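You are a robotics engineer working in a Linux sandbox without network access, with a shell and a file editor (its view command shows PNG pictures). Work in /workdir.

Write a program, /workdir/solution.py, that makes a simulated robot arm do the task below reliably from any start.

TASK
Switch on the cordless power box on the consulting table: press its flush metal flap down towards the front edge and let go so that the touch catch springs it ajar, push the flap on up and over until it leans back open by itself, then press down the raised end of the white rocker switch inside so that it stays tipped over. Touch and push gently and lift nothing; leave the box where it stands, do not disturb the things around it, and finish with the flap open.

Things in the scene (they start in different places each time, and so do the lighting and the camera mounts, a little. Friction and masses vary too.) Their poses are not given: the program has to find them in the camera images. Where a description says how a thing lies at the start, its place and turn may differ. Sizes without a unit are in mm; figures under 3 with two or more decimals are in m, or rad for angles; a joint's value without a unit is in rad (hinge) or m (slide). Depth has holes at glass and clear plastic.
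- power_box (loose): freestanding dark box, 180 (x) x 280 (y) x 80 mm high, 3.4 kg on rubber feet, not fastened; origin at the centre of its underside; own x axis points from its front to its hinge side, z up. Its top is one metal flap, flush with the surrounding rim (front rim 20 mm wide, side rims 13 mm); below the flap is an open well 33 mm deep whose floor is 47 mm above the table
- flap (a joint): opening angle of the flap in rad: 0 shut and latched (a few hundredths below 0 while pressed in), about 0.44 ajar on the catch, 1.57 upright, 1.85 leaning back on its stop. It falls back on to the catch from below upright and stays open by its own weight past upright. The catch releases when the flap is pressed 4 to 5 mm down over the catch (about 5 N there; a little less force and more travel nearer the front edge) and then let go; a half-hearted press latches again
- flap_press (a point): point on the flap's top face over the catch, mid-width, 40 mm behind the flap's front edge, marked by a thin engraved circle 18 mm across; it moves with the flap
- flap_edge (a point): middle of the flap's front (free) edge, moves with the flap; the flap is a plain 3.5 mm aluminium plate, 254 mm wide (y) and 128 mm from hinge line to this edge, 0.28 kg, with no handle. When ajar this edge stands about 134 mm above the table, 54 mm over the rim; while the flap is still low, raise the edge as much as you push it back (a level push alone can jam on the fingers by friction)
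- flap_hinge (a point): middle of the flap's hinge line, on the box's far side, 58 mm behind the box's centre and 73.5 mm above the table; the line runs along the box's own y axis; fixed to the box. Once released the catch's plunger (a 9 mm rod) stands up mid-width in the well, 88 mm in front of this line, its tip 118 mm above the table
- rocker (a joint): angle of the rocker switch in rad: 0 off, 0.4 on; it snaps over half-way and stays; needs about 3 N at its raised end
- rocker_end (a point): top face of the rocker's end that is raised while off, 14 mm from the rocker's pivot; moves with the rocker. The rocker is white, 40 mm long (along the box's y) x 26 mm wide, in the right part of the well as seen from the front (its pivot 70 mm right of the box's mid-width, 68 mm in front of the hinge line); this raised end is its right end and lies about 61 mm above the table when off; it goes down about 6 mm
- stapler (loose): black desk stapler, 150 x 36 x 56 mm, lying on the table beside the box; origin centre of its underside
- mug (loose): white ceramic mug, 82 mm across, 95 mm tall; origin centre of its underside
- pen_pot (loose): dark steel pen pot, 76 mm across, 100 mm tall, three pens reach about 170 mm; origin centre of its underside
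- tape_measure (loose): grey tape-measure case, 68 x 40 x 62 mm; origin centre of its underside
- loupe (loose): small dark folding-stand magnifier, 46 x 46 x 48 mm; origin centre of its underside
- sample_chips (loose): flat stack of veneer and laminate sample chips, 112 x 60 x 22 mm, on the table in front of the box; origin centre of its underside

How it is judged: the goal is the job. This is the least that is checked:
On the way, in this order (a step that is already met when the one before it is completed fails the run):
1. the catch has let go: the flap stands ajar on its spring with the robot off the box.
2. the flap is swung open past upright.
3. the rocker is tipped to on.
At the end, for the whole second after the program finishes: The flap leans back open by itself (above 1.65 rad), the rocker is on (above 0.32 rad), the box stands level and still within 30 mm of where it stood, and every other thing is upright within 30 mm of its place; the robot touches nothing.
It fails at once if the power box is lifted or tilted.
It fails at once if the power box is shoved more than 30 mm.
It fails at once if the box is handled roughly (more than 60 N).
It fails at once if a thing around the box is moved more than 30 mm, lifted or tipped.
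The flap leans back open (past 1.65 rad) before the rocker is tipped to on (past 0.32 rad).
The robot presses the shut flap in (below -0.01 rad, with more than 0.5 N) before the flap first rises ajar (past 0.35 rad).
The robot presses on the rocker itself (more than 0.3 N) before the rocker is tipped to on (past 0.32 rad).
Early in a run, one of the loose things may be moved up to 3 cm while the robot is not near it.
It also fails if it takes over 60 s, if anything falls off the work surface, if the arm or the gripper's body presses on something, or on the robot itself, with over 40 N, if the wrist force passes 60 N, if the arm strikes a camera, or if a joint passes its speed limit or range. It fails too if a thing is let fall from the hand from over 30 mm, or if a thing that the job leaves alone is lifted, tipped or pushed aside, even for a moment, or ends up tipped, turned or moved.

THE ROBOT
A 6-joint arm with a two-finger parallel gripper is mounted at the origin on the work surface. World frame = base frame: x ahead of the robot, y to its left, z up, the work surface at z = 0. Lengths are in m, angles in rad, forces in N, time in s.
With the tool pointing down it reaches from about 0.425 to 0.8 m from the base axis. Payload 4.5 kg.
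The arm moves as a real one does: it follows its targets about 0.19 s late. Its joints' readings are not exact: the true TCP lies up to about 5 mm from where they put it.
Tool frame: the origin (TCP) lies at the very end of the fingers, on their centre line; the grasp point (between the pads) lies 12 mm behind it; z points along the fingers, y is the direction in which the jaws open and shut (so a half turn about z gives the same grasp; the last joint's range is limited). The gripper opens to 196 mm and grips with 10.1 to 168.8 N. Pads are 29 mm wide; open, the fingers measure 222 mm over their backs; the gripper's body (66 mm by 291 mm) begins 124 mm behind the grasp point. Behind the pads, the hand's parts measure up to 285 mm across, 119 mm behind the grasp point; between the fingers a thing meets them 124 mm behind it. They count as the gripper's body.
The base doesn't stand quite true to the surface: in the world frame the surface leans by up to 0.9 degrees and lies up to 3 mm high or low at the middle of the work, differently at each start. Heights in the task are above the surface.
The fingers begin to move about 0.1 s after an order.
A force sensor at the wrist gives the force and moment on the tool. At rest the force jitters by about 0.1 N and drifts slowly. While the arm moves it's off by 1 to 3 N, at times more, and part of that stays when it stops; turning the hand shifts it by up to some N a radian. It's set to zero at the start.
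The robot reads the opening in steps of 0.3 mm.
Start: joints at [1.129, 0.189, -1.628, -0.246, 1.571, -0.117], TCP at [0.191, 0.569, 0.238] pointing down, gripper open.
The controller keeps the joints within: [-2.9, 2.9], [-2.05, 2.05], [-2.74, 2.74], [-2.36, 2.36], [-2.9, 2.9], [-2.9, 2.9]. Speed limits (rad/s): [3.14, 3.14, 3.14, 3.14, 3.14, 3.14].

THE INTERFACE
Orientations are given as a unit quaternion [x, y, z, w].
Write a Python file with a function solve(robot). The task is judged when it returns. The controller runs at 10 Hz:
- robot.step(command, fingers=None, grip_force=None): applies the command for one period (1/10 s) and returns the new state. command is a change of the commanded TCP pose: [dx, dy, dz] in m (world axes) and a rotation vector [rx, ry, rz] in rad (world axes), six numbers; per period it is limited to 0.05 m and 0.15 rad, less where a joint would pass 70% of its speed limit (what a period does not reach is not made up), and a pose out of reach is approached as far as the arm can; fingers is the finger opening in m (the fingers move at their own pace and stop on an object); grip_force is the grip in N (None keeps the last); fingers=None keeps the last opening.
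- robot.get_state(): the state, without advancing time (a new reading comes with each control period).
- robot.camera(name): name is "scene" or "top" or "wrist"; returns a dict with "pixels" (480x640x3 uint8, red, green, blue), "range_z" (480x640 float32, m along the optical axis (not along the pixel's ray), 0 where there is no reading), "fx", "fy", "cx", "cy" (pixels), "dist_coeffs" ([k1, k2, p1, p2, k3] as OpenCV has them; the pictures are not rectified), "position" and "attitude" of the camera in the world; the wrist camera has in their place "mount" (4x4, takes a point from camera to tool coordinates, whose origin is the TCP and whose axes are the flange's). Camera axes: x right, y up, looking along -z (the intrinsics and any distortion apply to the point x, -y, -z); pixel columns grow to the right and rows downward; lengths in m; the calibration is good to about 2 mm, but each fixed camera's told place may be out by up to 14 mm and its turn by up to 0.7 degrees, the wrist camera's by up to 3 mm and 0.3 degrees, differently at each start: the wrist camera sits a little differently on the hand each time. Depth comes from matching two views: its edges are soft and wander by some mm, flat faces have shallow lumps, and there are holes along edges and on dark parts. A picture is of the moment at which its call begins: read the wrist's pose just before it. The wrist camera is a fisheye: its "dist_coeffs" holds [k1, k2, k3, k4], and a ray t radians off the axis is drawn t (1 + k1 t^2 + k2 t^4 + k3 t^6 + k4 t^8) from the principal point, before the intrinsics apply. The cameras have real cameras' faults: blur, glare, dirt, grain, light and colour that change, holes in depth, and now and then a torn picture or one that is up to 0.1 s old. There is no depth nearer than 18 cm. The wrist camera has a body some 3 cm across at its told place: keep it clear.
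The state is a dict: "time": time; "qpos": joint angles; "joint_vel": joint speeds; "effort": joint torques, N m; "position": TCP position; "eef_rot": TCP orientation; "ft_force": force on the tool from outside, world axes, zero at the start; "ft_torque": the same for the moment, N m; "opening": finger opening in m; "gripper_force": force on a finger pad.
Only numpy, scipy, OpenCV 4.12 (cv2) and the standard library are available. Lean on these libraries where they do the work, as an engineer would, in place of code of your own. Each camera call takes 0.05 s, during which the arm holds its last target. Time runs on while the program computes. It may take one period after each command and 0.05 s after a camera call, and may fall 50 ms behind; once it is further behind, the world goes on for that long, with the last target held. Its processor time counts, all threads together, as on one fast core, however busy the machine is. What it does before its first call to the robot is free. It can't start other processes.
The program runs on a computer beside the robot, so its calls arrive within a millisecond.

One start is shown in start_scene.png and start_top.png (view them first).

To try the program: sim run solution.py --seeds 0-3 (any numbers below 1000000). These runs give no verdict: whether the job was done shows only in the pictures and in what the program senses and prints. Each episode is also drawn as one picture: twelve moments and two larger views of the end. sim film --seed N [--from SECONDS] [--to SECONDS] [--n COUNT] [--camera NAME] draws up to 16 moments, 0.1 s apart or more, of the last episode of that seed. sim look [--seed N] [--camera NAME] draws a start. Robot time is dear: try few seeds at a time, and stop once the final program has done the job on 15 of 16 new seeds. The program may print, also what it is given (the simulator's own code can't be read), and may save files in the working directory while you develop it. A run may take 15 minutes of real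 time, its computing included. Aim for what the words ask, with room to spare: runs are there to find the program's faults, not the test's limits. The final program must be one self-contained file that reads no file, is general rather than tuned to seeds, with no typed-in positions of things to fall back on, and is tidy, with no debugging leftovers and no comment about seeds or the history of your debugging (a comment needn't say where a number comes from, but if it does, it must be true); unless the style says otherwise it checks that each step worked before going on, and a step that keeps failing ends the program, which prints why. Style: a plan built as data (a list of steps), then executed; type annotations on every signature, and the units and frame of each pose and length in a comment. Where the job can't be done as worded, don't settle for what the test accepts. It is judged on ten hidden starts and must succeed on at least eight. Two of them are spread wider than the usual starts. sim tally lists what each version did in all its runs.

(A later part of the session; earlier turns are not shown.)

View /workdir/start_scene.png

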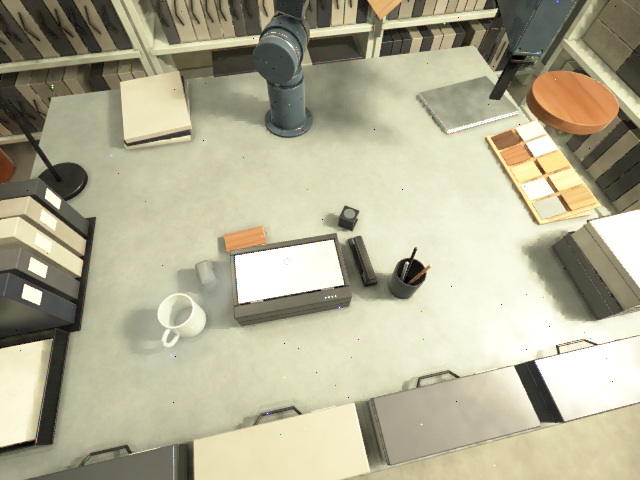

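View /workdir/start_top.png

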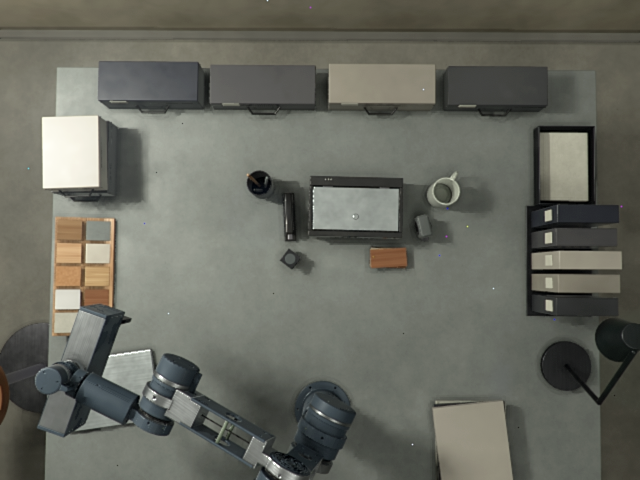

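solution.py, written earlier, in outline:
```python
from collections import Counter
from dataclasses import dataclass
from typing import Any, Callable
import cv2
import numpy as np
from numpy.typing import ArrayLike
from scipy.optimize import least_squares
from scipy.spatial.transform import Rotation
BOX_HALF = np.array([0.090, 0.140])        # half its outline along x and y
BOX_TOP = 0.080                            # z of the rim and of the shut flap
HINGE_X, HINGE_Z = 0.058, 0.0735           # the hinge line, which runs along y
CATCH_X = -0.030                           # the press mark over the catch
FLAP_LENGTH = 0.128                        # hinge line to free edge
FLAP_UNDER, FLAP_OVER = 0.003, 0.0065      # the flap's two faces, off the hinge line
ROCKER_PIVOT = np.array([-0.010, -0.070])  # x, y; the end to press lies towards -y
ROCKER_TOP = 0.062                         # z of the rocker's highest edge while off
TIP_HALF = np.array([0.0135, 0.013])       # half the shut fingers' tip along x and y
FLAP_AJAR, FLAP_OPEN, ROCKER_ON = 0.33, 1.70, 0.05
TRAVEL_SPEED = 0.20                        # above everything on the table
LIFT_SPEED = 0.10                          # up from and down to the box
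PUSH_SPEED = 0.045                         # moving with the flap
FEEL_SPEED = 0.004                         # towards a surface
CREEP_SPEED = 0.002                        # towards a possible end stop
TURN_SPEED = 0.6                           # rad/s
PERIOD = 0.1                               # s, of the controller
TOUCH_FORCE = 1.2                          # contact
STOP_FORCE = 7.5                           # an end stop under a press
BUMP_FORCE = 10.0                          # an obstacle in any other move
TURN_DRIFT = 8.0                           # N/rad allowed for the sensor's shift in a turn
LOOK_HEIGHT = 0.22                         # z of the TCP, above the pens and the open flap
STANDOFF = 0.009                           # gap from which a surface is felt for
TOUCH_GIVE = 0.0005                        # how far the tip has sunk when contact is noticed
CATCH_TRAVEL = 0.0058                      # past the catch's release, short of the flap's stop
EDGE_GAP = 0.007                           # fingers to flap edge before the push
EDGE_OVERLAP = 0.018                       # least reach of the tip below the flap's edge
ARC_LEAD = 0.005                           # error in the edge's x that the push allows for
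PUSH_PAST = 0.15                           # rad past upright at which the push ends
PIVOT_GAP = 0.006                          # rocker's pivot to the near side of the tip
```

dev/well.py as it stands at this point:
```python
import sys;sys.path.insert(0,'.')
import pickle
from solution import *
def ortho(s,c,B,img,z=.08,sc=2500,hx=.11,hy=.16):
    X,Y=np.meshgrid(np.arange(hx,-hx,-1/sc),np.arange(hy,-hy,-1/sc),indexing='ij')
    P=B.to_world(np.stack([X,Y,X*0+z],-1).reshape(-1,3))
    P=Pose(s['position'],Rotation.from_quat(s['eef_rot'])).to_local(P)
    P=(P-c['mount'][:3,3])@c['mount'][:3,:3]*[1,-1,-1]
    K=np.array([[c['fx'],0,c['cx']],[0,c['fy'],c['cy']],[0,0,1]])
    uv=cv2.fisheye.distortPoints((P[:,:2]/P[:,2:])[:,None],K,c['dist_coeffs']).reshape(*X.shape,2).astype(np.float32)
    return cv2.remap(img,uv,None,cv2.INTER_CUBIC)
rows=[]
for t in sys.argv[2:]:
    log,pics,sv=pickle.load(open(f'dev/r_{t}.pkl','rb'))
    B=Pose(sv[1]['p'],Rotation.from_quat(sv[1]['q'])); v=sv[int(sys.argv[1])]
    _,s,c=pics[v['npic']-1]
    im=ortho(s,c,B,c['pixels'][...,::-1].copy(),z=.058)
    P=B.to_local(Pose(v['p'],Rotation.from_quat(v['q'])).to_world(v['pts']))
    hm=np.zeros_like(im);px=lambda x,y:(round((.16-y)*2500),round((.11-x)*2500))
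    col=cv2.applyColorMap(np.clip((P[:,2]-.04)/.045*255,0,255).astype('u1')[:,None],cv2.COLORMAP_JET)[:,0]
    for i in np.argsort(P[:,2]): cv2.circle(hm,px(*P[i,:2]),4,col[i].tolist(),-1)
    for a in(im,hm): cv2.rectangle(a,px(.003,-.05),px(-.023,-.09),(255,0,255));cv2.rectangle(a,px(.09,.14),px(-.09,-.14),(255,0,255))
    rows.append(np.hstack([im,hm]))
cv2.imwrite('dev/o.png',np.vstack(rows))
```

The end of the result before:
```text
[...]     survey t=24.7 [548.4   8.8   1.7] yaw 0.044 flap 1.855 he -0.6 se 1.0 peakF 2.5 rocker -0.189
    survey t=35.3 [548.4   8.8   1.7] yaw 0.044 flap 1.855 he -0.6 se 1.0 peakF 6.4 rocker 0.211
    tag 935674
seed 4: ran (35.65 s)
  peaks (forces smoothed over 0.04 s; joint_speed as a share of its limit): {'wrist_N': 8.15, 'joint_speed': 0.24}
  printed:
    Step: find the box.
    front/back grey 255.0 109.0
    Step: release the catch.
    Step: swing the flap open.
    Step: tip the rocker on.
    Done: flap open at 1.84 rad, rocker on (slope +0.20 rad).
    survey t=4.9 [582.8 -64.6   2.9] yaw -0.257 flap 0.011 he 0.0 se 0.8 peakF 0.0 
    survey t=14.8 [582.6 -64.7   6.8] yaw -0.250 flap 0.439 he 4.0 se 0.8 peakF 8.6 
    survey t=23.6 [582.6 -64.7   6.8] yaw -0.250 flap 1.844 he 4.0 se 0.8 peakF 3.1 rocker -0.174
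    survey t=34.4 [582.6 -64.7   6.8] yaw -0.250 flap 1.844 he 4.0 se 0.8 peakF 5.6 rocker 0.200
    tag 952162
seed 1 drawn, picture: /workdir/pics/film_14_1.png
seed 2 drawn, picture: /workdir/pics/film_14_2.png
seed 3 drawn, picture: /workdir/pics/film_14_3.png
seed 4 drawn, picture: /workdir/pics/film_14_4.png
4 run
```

```bash
cd /workdir; cat > dev/prof.py <<'E'
import sys;sys.path.insert(0,'.')
import pickle,glob
from solution import *
W,H=400,130
tiles=[]
for t in sys.argv[1:]:
    log,pics,sv=pickle.load(open(f'dev/r_{t}.pkl','rb'))
    B=Pose(sv[1]['p'],Rotation.from_quat(sv[1]['q'])); row=[]
    for k,top in((0,.08),(len(sv)-2,.062)):
        L=log[sv[k]['nlog']:sv[k+1]['nlog']]
        z=np.array([B.to_local(s['position'])[2] for s,_ in L])-top; f=np.array([s['ft_force'][2] for s,_ in L])-log[sv[k]['nlog']-1][0]['ft_force'][2]
        i=np.argmin(z); im=np.full((H,W,3),255,'u1')
        for mm in range(-10,9,2): cv2.line(im,(200-mm*20,0),(200-mm*20,H),(220,220,220) if mm else (0,0,0))
        for n in range(0,10,2): cv2.line(im,(0,110-n*12),(W,110-n*12),(220,220,220))
        pts=np.c_[200-z*2e4,110-f*12].astype('i4')
        cv2.polylines(im,[pts[:i+1]],False,(0,0,255));cv2.polylines(im,[pts[i:]],False,(255,0,0));cv2.putText(im,t,(2,12),0,.4,(0,0,0));row.append(im)
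    tiles.append(np.hstack(row))
    # clearance of hand body over clutter at the lowest rocker pose
    P=sv[0]['pts'];P=B.to_local(Pose(sv[0]['p'],Rotation.from_quat(sv[0]['q'])).to_parent(P))
    tip=B.to_local(L[i][0]['position']); m=(abs(P[:,0]-tip[0])<.06)&(abs(P[:,1]-tip[1])<.17)
    print(t,'tip',np.round(tip*1e3,1),'highest under body %.0f'%(P[m,2].max()*1e3),'highest anywhere %.0f'%(P[:,2].max()*1e3),'minq3 %.2f'%min(s['qpos'][2] for s,_ in log))
if len(tiles)%2: tiles.append(tiles[0]*0)
cv2.imwrite('dev/o.png',np.vstack([np.hstack(tiles[i:i+2]) for i in range(0,len(tiles),2)]))
E
python3 dev/prof.py 945704 944046 935674 952162; sim film --seed 4 --from 17 --to 35 --n 12 --camera scene
```

View /workdir/dev/o.png

View /workdir/pics/film_14_4.png

```text
945704 tip [ -9.9 -88.7  54.8] highest under body 93 highest anywhere 199 minq3 -2.08
944046 tip [-10.5 -88.9  55.1] highest under body 92 highest anywhere 198 minq3 -2.29
935674 tip [-10.5 -88.6  56.1] highest under body 97 highest anywhere 204 minq3 -2.36
952162 tip [-10.3 -88.8  55.4] highest under body 93 highest anywhere 214 minq3 -2.20
picture: /workdir/pics/part_0_4.png
```

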